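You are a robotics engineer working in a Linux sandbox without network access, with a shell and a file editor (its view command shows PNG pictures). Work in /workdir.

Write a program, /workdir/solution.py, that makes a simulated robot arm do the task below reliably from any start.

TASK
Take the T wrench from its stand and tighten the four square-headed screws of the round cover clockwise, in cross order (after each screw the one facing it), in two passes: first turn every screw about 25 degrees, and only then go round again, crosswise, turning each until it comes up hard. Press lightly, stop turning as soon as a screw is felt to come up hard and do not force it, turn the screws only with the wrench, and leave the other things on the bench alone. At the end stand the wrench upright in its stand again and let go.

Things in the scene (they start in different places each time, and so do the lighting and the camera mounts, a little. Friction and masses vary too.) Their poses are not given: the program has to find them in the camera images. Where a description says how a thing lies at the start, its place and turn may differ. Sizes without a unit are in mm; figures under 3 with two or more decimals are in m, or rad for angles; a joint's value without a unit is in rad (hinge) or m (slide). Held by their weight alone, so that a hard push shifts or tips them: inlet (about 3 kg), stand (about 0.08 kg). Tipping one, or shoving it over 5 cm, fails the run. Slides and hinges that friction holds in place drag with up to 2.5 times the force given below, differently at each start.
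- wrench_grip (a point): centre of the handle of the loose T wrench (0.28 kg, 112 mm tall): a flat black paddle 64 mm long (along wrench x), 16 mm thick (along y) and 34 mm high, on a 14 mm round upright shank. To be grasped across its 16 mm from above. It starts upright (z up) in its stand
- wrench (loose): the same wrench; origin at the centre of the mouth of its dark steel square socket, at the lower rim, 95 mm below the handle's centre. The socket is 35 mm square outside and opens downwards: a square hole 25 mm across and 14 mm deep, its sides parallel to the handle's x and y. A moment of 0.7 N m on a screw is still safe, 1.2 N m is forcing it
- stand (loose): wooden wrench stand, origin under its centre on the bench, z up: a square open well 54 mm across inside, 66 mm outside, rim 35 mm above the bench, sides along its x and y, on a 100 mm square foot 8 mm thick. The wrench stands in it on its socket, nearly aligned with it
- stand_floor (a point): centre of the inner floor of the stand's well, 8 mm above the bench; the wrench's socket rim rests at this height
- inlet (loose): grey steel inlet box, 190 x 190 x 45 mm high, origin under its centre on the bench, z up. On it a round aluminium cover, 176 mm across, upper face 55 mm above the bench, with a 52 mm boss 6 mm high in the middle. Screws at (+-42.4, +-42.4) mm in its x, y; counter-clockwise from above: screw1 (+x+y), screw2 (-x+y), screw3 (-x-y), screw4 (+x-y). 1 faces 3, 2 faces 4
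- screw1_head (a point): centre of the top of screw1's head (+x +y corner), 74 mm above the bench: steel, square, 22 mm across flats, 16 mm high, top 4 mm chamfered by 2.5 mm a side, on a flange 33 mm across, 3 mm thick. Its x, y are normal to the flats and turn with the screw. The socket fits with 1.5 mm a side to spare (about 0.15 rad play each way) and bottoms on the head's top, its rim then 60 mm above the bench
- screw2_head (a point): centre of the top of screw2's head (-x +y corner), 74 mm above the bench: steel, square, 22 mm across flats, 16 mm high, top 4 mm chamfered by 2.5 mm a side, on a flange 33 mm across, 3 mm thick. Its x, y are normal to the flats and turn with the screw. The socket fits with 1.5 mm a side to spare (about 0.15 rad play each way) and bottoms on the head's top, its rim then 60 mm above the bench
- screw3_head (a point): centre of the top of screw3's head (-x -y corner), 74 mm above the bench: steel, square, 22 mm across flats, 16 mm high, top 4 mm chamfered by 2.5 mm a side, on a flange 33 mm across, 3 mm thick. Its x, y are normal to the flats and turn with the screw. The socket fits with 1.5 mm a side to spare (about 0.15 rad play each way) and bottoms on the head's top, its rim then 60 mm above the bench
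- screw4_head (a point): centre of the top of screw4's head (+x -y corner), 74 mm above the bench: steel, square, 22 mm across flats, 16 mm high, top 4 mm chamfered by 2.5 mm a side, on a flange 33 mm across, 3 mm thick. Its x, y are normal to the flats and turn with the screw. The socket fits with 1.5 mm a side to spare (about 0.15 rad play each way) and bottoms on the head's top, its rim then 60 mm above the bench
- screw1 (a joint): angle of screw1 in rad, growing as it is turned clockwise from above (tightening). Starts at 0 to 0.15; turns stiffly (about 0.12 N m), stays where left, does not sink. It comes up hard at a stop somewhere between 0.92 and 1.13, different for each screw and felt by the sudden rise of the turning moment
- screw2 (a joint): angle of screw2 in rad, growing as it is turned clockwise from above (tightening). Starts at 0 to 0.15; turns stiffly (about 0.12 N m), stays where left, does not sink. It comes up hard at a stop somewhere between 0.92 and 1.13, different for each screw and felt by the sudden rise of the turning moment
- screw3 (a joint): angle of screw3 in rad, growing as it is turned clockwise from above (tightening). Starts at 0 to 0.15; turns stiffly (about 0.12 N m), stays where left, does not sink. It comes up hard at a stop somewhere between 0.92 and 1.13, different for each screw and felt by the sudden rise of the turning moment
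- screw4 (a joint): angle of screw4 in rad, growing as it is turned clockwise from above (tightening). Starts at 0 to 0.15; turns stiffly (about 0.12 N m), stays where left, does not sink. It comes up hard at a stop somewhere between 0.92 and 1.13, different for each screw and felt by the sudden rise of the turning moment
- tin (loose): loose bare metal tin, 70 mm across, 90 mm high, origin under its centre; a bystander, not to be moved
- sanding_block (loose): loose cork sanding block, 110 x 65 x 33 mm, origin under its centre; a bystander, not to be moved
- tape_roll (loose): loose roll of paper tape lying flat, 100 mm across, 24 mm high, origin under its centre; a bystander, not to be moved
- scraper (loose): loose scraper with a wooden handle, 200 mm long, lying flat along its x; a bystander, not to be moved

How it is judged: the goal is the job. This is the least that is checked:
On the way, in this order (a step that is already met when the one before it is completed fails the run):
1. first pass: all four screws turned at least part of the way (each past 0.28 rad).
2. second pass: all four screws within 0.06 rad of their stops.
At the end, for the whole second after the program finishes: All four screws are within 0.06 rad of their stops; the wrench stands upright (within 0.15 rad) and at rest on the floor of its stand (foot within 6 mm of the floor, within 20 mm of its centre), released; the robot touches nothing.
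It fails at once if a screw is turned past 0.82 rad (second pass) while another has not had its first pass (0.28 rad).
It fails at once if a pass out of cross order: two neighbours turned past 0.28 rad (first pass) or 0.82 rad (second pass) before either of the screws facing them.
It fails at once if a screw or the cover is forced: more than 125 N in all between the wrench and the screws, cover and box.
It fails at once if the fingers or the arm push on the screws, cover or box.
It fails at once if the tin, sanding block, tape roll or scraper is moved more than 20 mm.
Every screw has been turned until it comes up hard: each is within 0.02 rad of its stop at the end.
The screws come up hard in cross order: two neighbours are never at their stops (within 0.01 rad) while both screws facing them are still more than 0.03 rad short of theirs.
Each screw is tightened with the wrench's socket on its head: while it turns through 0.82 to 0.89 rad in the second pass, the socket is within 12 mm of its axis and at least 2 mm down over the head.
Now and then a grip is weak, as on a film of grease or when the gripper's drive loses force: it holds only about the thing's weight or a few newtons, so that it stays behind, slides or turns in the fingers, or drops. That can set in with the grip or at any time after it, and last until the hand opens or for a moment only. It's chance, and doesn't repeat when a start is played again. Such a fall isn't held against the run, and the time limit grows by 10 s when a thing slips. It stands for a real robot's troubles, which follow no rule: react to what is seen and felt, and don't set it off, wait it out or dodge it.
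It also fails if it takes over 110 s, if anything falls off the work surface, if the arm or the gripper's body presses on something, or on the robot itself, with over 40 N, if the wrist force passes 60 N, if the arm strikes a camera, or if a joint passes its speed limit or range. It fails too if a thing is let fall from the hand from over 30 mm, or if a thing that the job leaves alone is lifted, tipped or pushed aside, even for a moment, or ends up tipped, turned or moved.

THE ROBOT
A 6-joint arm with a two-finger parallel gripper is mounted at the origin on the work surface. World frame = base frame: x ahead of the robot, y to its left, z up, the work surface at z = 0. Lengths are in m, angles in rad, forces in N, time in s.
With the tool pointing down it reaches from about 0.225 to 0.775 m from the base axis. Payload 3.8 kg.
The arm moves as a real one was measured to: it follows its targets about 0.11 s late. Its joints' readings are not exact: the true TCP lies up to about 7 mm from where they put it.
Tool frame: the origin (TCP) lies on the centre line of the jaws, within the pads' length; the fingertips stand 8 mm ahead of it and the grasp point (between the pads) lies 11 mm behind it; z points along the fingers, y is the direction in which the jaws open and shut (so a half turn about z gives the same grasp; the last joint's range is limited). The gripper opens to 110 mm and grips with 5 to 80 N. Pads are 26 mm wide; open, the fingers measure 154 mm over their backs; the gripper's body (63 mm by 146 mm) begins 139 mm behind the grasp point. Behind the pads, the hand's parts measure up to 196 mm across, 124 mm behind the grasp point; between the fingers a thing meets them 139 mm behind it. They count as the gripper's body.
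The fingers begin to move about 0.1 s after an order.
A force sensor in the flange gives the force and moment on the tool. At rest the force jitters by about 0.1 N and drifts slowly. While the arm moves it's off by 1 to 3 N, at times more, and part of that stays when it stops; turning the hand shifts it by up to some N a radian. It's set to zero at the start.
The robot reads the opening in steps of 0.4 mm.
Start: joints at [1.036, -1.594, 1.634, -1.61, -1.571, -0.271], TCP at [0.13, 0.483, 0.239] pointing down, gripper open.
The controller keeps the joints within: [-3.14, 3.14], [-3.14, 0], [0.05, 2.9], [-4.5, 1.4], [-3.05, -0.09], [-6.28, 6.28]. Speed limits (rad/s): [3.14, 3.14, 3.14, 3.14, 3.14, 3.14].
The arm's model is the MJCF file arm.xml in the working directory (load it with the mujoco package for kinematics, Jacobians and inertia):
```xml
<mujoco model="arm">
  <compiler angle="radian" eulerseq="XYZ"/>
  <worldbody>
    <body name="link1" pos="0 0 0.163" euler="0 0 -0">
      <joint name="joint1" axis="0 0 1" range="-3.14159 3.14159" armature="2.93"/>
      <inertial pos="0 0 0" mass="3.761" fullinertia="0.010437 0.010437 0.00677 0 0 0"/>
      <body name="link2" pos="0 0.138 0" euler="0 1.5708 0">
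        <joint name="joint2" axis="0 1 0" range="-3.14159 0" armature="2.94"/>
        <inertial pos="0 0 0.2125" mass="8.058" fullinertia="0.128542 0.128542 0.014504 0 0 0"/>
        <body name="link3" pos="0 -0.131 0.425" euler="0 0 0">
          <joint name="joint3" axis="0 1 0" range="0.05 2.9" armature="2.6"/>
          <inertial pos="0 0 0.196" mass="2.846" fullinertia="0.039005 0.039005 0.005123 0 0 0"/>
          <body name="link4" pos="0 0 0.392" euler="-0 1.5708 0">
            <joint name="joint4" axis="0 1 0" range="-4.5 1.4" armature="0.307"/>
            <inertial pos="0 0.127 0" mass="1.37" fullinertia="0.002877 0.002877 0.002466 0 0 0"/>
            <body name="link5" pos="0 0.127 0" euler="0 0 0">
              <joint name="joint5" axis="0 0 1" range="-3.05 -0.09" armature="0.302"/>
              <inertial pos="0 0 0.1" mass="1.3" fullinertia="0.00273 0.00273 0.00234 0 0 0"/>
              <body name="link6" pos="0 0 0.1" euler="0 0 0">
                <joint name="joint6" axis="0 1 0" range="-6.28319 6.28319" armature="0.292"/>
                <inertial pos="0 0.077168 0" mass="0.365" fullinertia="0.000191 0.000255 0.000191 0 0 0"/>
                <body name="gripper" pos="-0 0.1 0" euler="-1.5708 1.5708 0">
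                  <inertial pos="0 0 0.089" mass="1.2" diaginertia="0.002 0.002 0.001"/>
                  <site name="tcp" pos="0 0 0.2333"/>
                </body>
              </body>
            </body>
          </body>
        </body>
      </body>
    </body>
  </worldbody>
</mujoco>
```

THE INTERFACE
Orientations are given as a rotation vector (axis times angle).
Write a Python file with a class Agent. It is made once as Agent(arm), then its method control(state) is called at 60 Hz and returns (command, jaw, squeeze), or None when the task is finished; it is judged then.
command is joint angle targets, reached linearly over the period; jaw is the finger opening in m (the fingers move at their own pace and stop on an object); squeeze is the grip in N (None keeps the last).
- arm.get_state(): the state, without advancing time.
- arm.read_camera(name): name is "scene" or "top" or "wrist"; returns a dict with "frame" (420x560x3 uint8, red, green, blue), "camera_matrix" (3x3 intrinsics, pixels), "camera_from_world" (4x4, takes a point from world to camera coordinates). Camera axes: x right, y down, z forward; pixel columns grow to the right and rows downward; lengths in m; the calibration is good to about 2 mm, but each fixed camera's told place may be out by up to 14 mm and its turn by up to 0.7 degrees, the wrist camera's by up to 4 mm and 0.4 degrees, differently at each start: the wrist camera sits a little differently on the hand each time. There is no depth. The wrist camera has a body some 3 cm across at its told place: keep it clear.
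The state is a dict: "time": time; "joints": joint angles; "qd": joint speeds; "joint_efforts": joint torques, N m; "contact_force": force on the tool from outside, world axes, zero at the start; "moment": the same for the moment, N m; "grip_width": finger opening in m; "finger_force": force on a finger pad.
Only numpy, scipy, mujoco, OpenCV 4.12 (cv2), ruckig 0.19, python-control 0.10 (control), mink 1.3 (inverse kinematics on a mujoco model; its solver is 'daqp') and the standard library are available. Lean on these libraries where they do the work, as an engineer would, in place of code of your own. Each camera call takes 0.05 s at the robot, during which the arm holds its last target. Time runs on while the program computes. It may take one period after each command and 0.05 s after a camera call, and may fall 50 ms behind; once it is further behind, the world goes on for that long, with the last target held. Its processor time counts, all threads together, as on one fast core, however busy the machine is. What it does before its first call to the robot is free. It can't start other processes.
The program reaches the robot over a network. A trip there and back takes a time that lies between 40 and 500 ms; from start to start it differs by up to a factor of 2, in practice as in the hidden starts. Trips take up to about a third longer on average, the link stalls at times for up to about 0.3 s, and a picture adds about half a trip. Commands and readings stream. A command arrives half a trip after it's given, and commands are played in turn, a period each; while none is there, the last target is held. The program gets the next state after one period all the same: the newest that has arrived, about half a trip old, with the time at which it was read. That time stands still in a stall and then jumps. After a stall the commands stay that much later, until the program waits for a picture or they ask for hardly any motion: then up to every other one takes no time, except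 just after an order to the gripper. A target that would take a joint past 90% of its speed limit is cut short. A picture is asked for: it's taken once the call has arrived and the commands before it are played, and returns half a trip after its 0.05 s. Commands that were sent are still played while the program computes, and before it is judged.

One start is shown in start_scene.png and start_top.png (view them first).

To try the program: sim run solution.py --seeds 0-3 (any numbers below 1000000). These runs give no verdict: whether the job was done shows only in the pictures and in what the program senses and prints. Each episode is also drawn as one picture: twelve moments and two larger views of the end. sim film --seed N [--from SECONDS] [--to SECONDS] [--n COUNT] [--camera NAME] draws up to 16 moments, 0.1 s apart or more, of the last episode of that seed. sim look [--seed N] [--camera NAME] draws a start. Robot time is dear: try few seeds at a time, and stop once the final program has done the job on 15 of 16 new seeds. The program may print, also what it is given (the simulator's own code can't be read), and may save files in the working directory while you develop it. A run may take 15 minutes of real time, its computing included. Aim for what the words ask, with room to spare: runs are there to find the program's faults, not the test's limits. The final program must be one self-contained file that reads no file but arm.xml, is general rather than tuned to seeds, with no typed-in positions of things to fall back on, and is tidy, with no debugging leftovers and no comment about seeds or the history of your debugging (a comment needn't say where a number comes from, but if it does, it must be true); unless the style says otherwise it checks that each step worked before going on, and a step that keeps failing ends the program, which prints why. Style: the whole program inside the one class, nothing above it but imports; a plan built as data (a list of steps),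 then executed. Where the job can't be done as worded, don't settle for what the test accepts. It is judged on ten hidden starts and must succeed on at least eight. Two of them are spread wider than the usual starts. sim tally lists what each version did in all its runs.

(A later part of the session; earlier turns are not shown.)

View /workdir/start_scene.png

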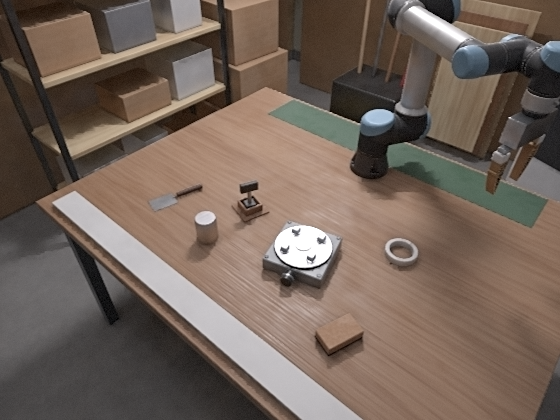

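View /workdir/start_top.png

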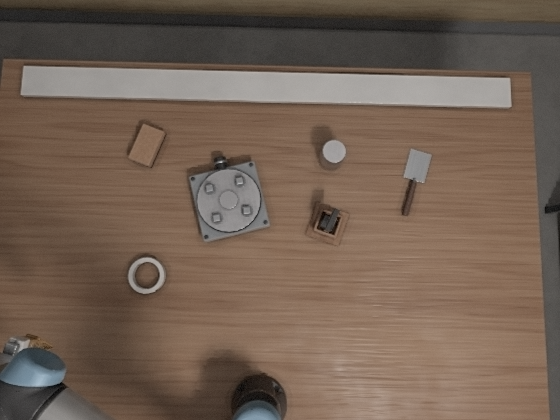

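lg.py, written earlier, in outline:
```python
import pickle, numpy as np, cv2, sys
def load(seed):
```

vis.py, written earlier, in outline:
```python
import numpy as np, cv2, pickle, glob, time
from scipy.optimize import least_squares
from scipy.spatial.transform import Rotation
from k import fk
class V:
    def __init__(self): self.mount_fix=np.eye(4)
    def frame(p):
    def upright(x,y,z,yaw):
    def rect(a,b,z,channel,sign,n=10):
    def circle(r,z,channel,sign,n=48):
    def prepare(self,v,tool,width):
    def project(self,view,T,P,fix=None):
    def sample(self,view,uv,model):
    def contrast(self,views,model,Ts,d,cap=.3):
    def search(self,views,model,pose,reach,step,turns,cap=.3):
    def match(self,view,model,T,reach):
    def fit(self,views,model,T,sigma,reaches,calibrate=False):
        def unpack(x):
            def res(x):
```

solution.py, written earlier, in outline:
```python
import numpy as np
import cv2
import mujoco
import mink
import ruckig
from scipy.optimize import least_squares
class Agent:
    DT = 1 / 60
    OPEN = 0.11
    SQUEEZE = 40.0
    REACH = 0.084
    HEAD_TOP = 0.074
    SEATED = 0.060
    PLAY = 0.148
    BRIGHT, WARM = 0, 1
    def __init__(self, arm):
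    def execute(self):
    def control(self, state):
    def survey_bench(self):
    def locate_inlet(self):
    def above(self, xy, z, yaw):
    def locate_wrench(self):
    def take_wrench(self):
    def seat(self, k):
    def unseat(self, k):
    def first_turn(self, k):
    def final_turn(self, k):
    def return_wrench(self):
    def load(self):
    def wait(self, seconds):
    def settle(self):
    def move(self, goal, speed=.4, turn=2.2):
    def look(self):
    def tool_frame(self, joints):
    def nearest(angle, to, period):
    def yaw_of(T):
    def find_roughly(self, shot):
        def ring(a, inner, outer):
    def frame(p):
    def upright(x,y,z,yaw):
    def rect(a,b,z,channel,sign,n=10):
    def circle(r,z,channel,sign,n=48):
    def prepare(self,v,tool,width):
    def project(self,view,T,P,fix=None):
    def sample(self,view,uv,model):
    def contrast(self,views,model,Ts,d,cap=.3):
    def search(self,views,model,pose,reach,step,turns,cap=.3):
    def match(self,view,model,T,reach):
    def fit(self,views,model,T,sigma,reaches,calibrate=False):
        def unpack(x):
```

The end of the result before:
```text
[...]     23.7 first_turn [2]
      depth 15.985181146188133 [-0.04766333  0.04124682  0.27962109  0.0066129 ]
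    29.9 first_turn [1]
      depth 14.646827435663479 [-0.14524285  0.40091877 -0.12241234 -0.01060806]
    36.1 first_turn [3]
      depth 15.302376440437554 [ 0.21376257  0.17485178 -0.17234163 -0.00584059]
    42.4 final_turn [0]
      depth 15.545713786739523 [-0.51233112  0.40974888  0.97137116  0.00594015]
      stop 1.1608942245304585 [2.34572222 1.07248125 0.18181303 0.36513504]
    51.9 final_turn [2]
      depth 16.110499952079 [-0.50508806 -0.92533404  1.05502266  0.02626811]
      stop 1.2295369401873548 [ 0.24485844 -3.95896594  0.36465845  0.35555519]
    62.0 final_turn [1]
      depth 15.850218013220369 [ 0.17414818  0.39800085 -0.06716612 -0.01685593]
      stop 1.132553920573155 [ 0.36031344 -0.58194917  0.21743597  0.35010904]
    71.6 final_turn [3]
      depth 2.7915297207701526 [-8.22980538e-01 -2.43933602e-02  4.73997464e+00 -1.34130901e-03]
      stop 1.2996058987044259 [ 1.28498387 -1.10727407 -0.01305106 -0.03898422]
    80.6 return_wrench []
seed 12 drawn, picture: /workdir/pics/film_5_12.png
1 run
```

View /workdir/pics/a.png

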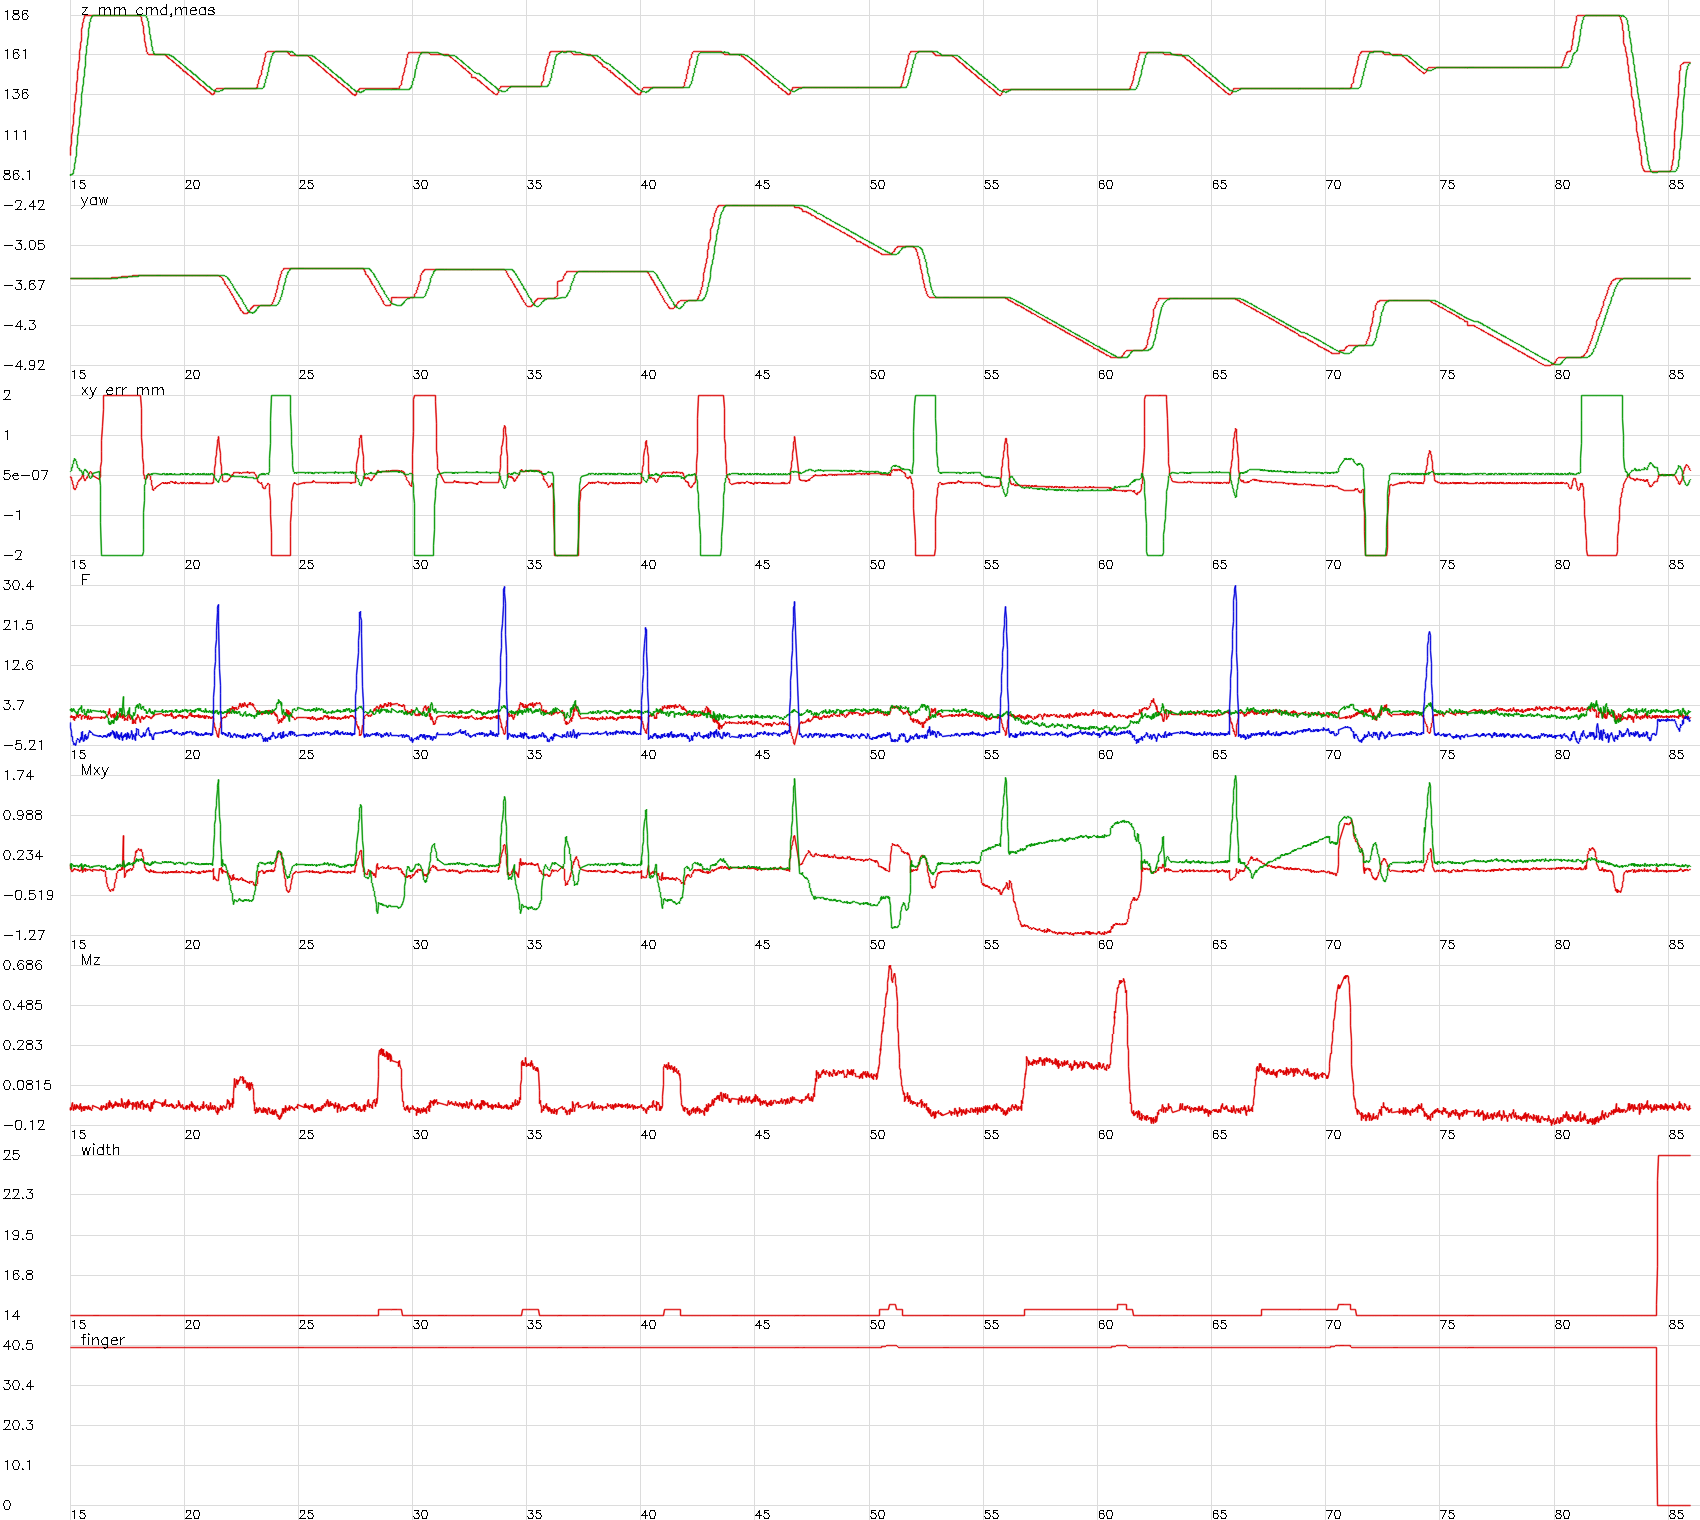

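```bash
cd /workdir; python lg.py 12 58 73 pics/b.png; python -c "
from lg import *
V,L=load(12); W=[v for v in V if v['name']=='wrist']; print(len(W))
I=[cv2.resize(v['frame'][60:340,170:450,::-1],None,fx=1.6,fy=1.6,interpolation=cv2.INTER_CUBIC) for v in W]
cv2.imwrite('pics/a.png',np.vstack([np.hstack(I[i:i+4]) for i in range(0,16,4)]))"
```

View /workdir/pics/a.png

View /workdir/pics/b.png

```text
16
```

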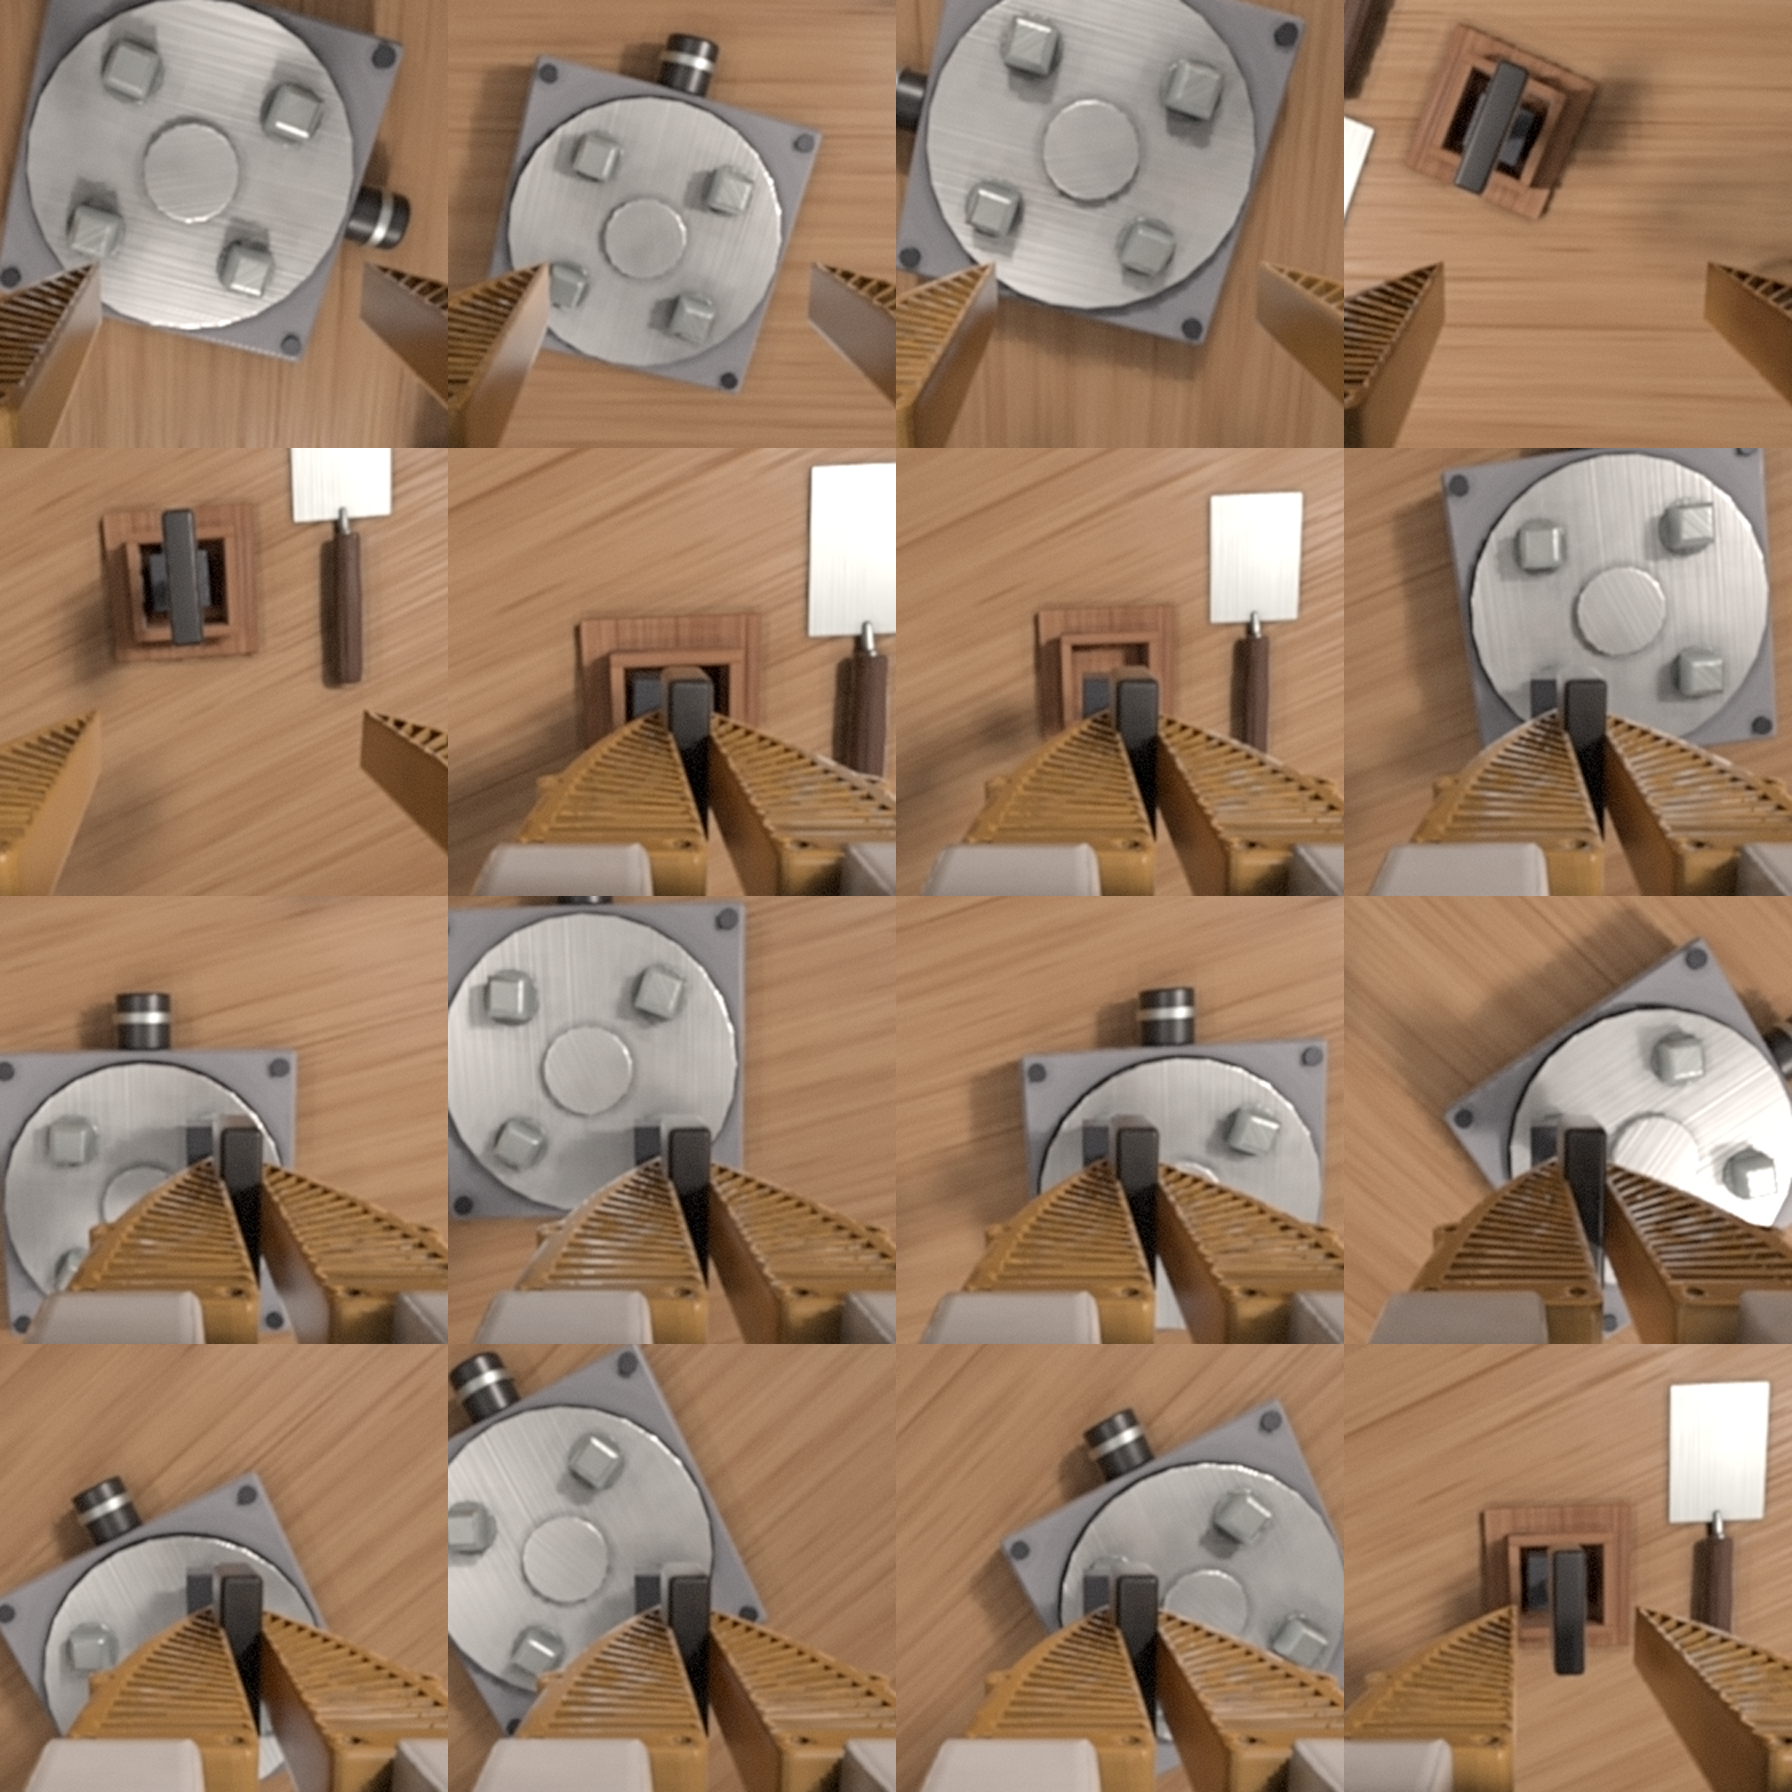

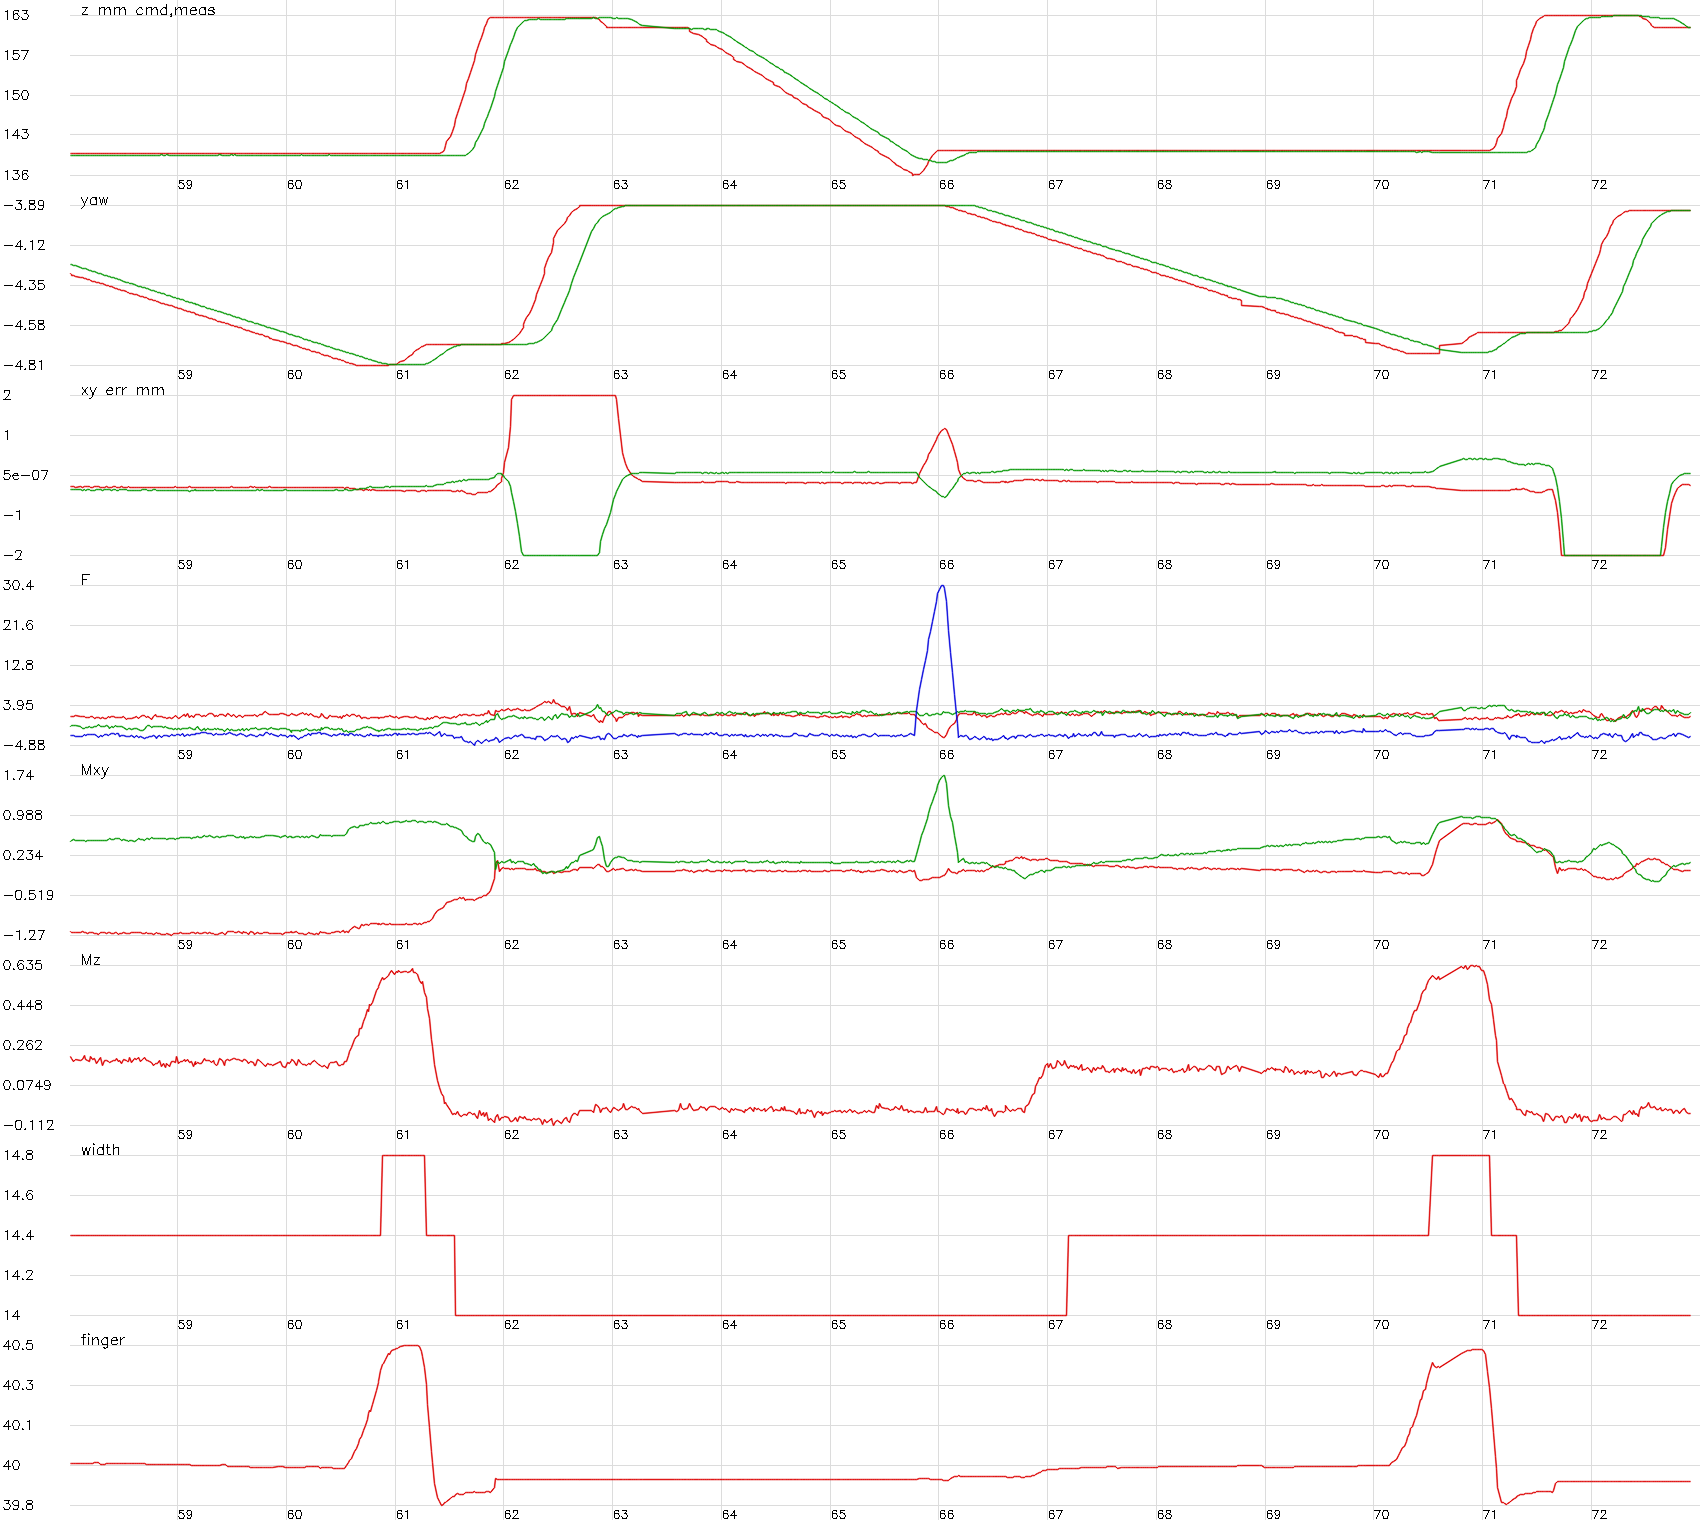

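```bash
cd /workdir; cat > t3.py <<'E'
from lg import *
from vis import draw
import solution
class A:
    def get_state(s): return dict(joints=[1.036,-1.594,1.634,-1.61,-1.571,-.271],time=0)
s=solution.Agent(A()); V,L=load(12); V=V[1:]
W=[s.prepare(v,s.upright(*v['pose'])@np.diag([1.,-1,-1,1]),v['st']['grip_width']) for v in V]
p,sc=s.search(W[:3],s.inlet_edges[::2],[.474,.04,0,0],.028,.004,np.arange(0,np.pi/2,.06))
T,q=s.fit(W[:3],s.inlet_edges,s.upright(*p),[.01,.01,.005,.005,.005,.1],(.008,.004,.002),True)
for w in W[:3]+W[7:15]:
    T1,q=s.fit([w],s.inlet_edges,T,[.01,.01,1e-4,1e-4,1e-4,.1],(.012,.008,.004,.002)); print(s.last[2][[0,1,5]]*1e3,q)
I=[]
for v,w in list(zip(V,W))[5:13]:
    H=s.upright(*v['pose'])@s.upright(0,0,-.084,0)
    I.append(draw(s,w,[(np.vstack([s.rect(.032,.008,.112,0,0,8),s.rect(.0175,.0175,.020,0,0,6),s.rect(.0175,.0175,.0,0,0,3)]),H)],c=(312,225),half=45,z=5))
cv2.imwrite('pics/a.png',np.vstack([np.hstack(I[:4]),np.hstack(I[4:])]))
E
python t3.py
```

View /workdir/pics/a.png

```text
[-0.0481  0.0369 -1.865 ] 0.8035714285714286
[ 0.0627 -0.0258  0.113 ] 0.8571428571428571
[0.0069 0.0299 2.0369] 0.8660714285714286
[-0.0276  0.2878 -1.107 ] 0.6785714285714286
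[ 0.1452 -0.4279 -3.2196] 0.4732142857142857
[ 0.116   0.0581 -3.9692] 0.7410714285714286
[-0.1074 -0.349  -3.9586] 0.45535714285714285
[ 0.4744  0.3989 -5.2156] 0.4642857142857143
[ -0.3901  -0.1681 -23.4601] 0.4375
[ -0.2824   0.6217 -23.5755] 0.6785714285714286
[ -0.8819  -0.4905 -48.4706] 0.5267857142857143
```

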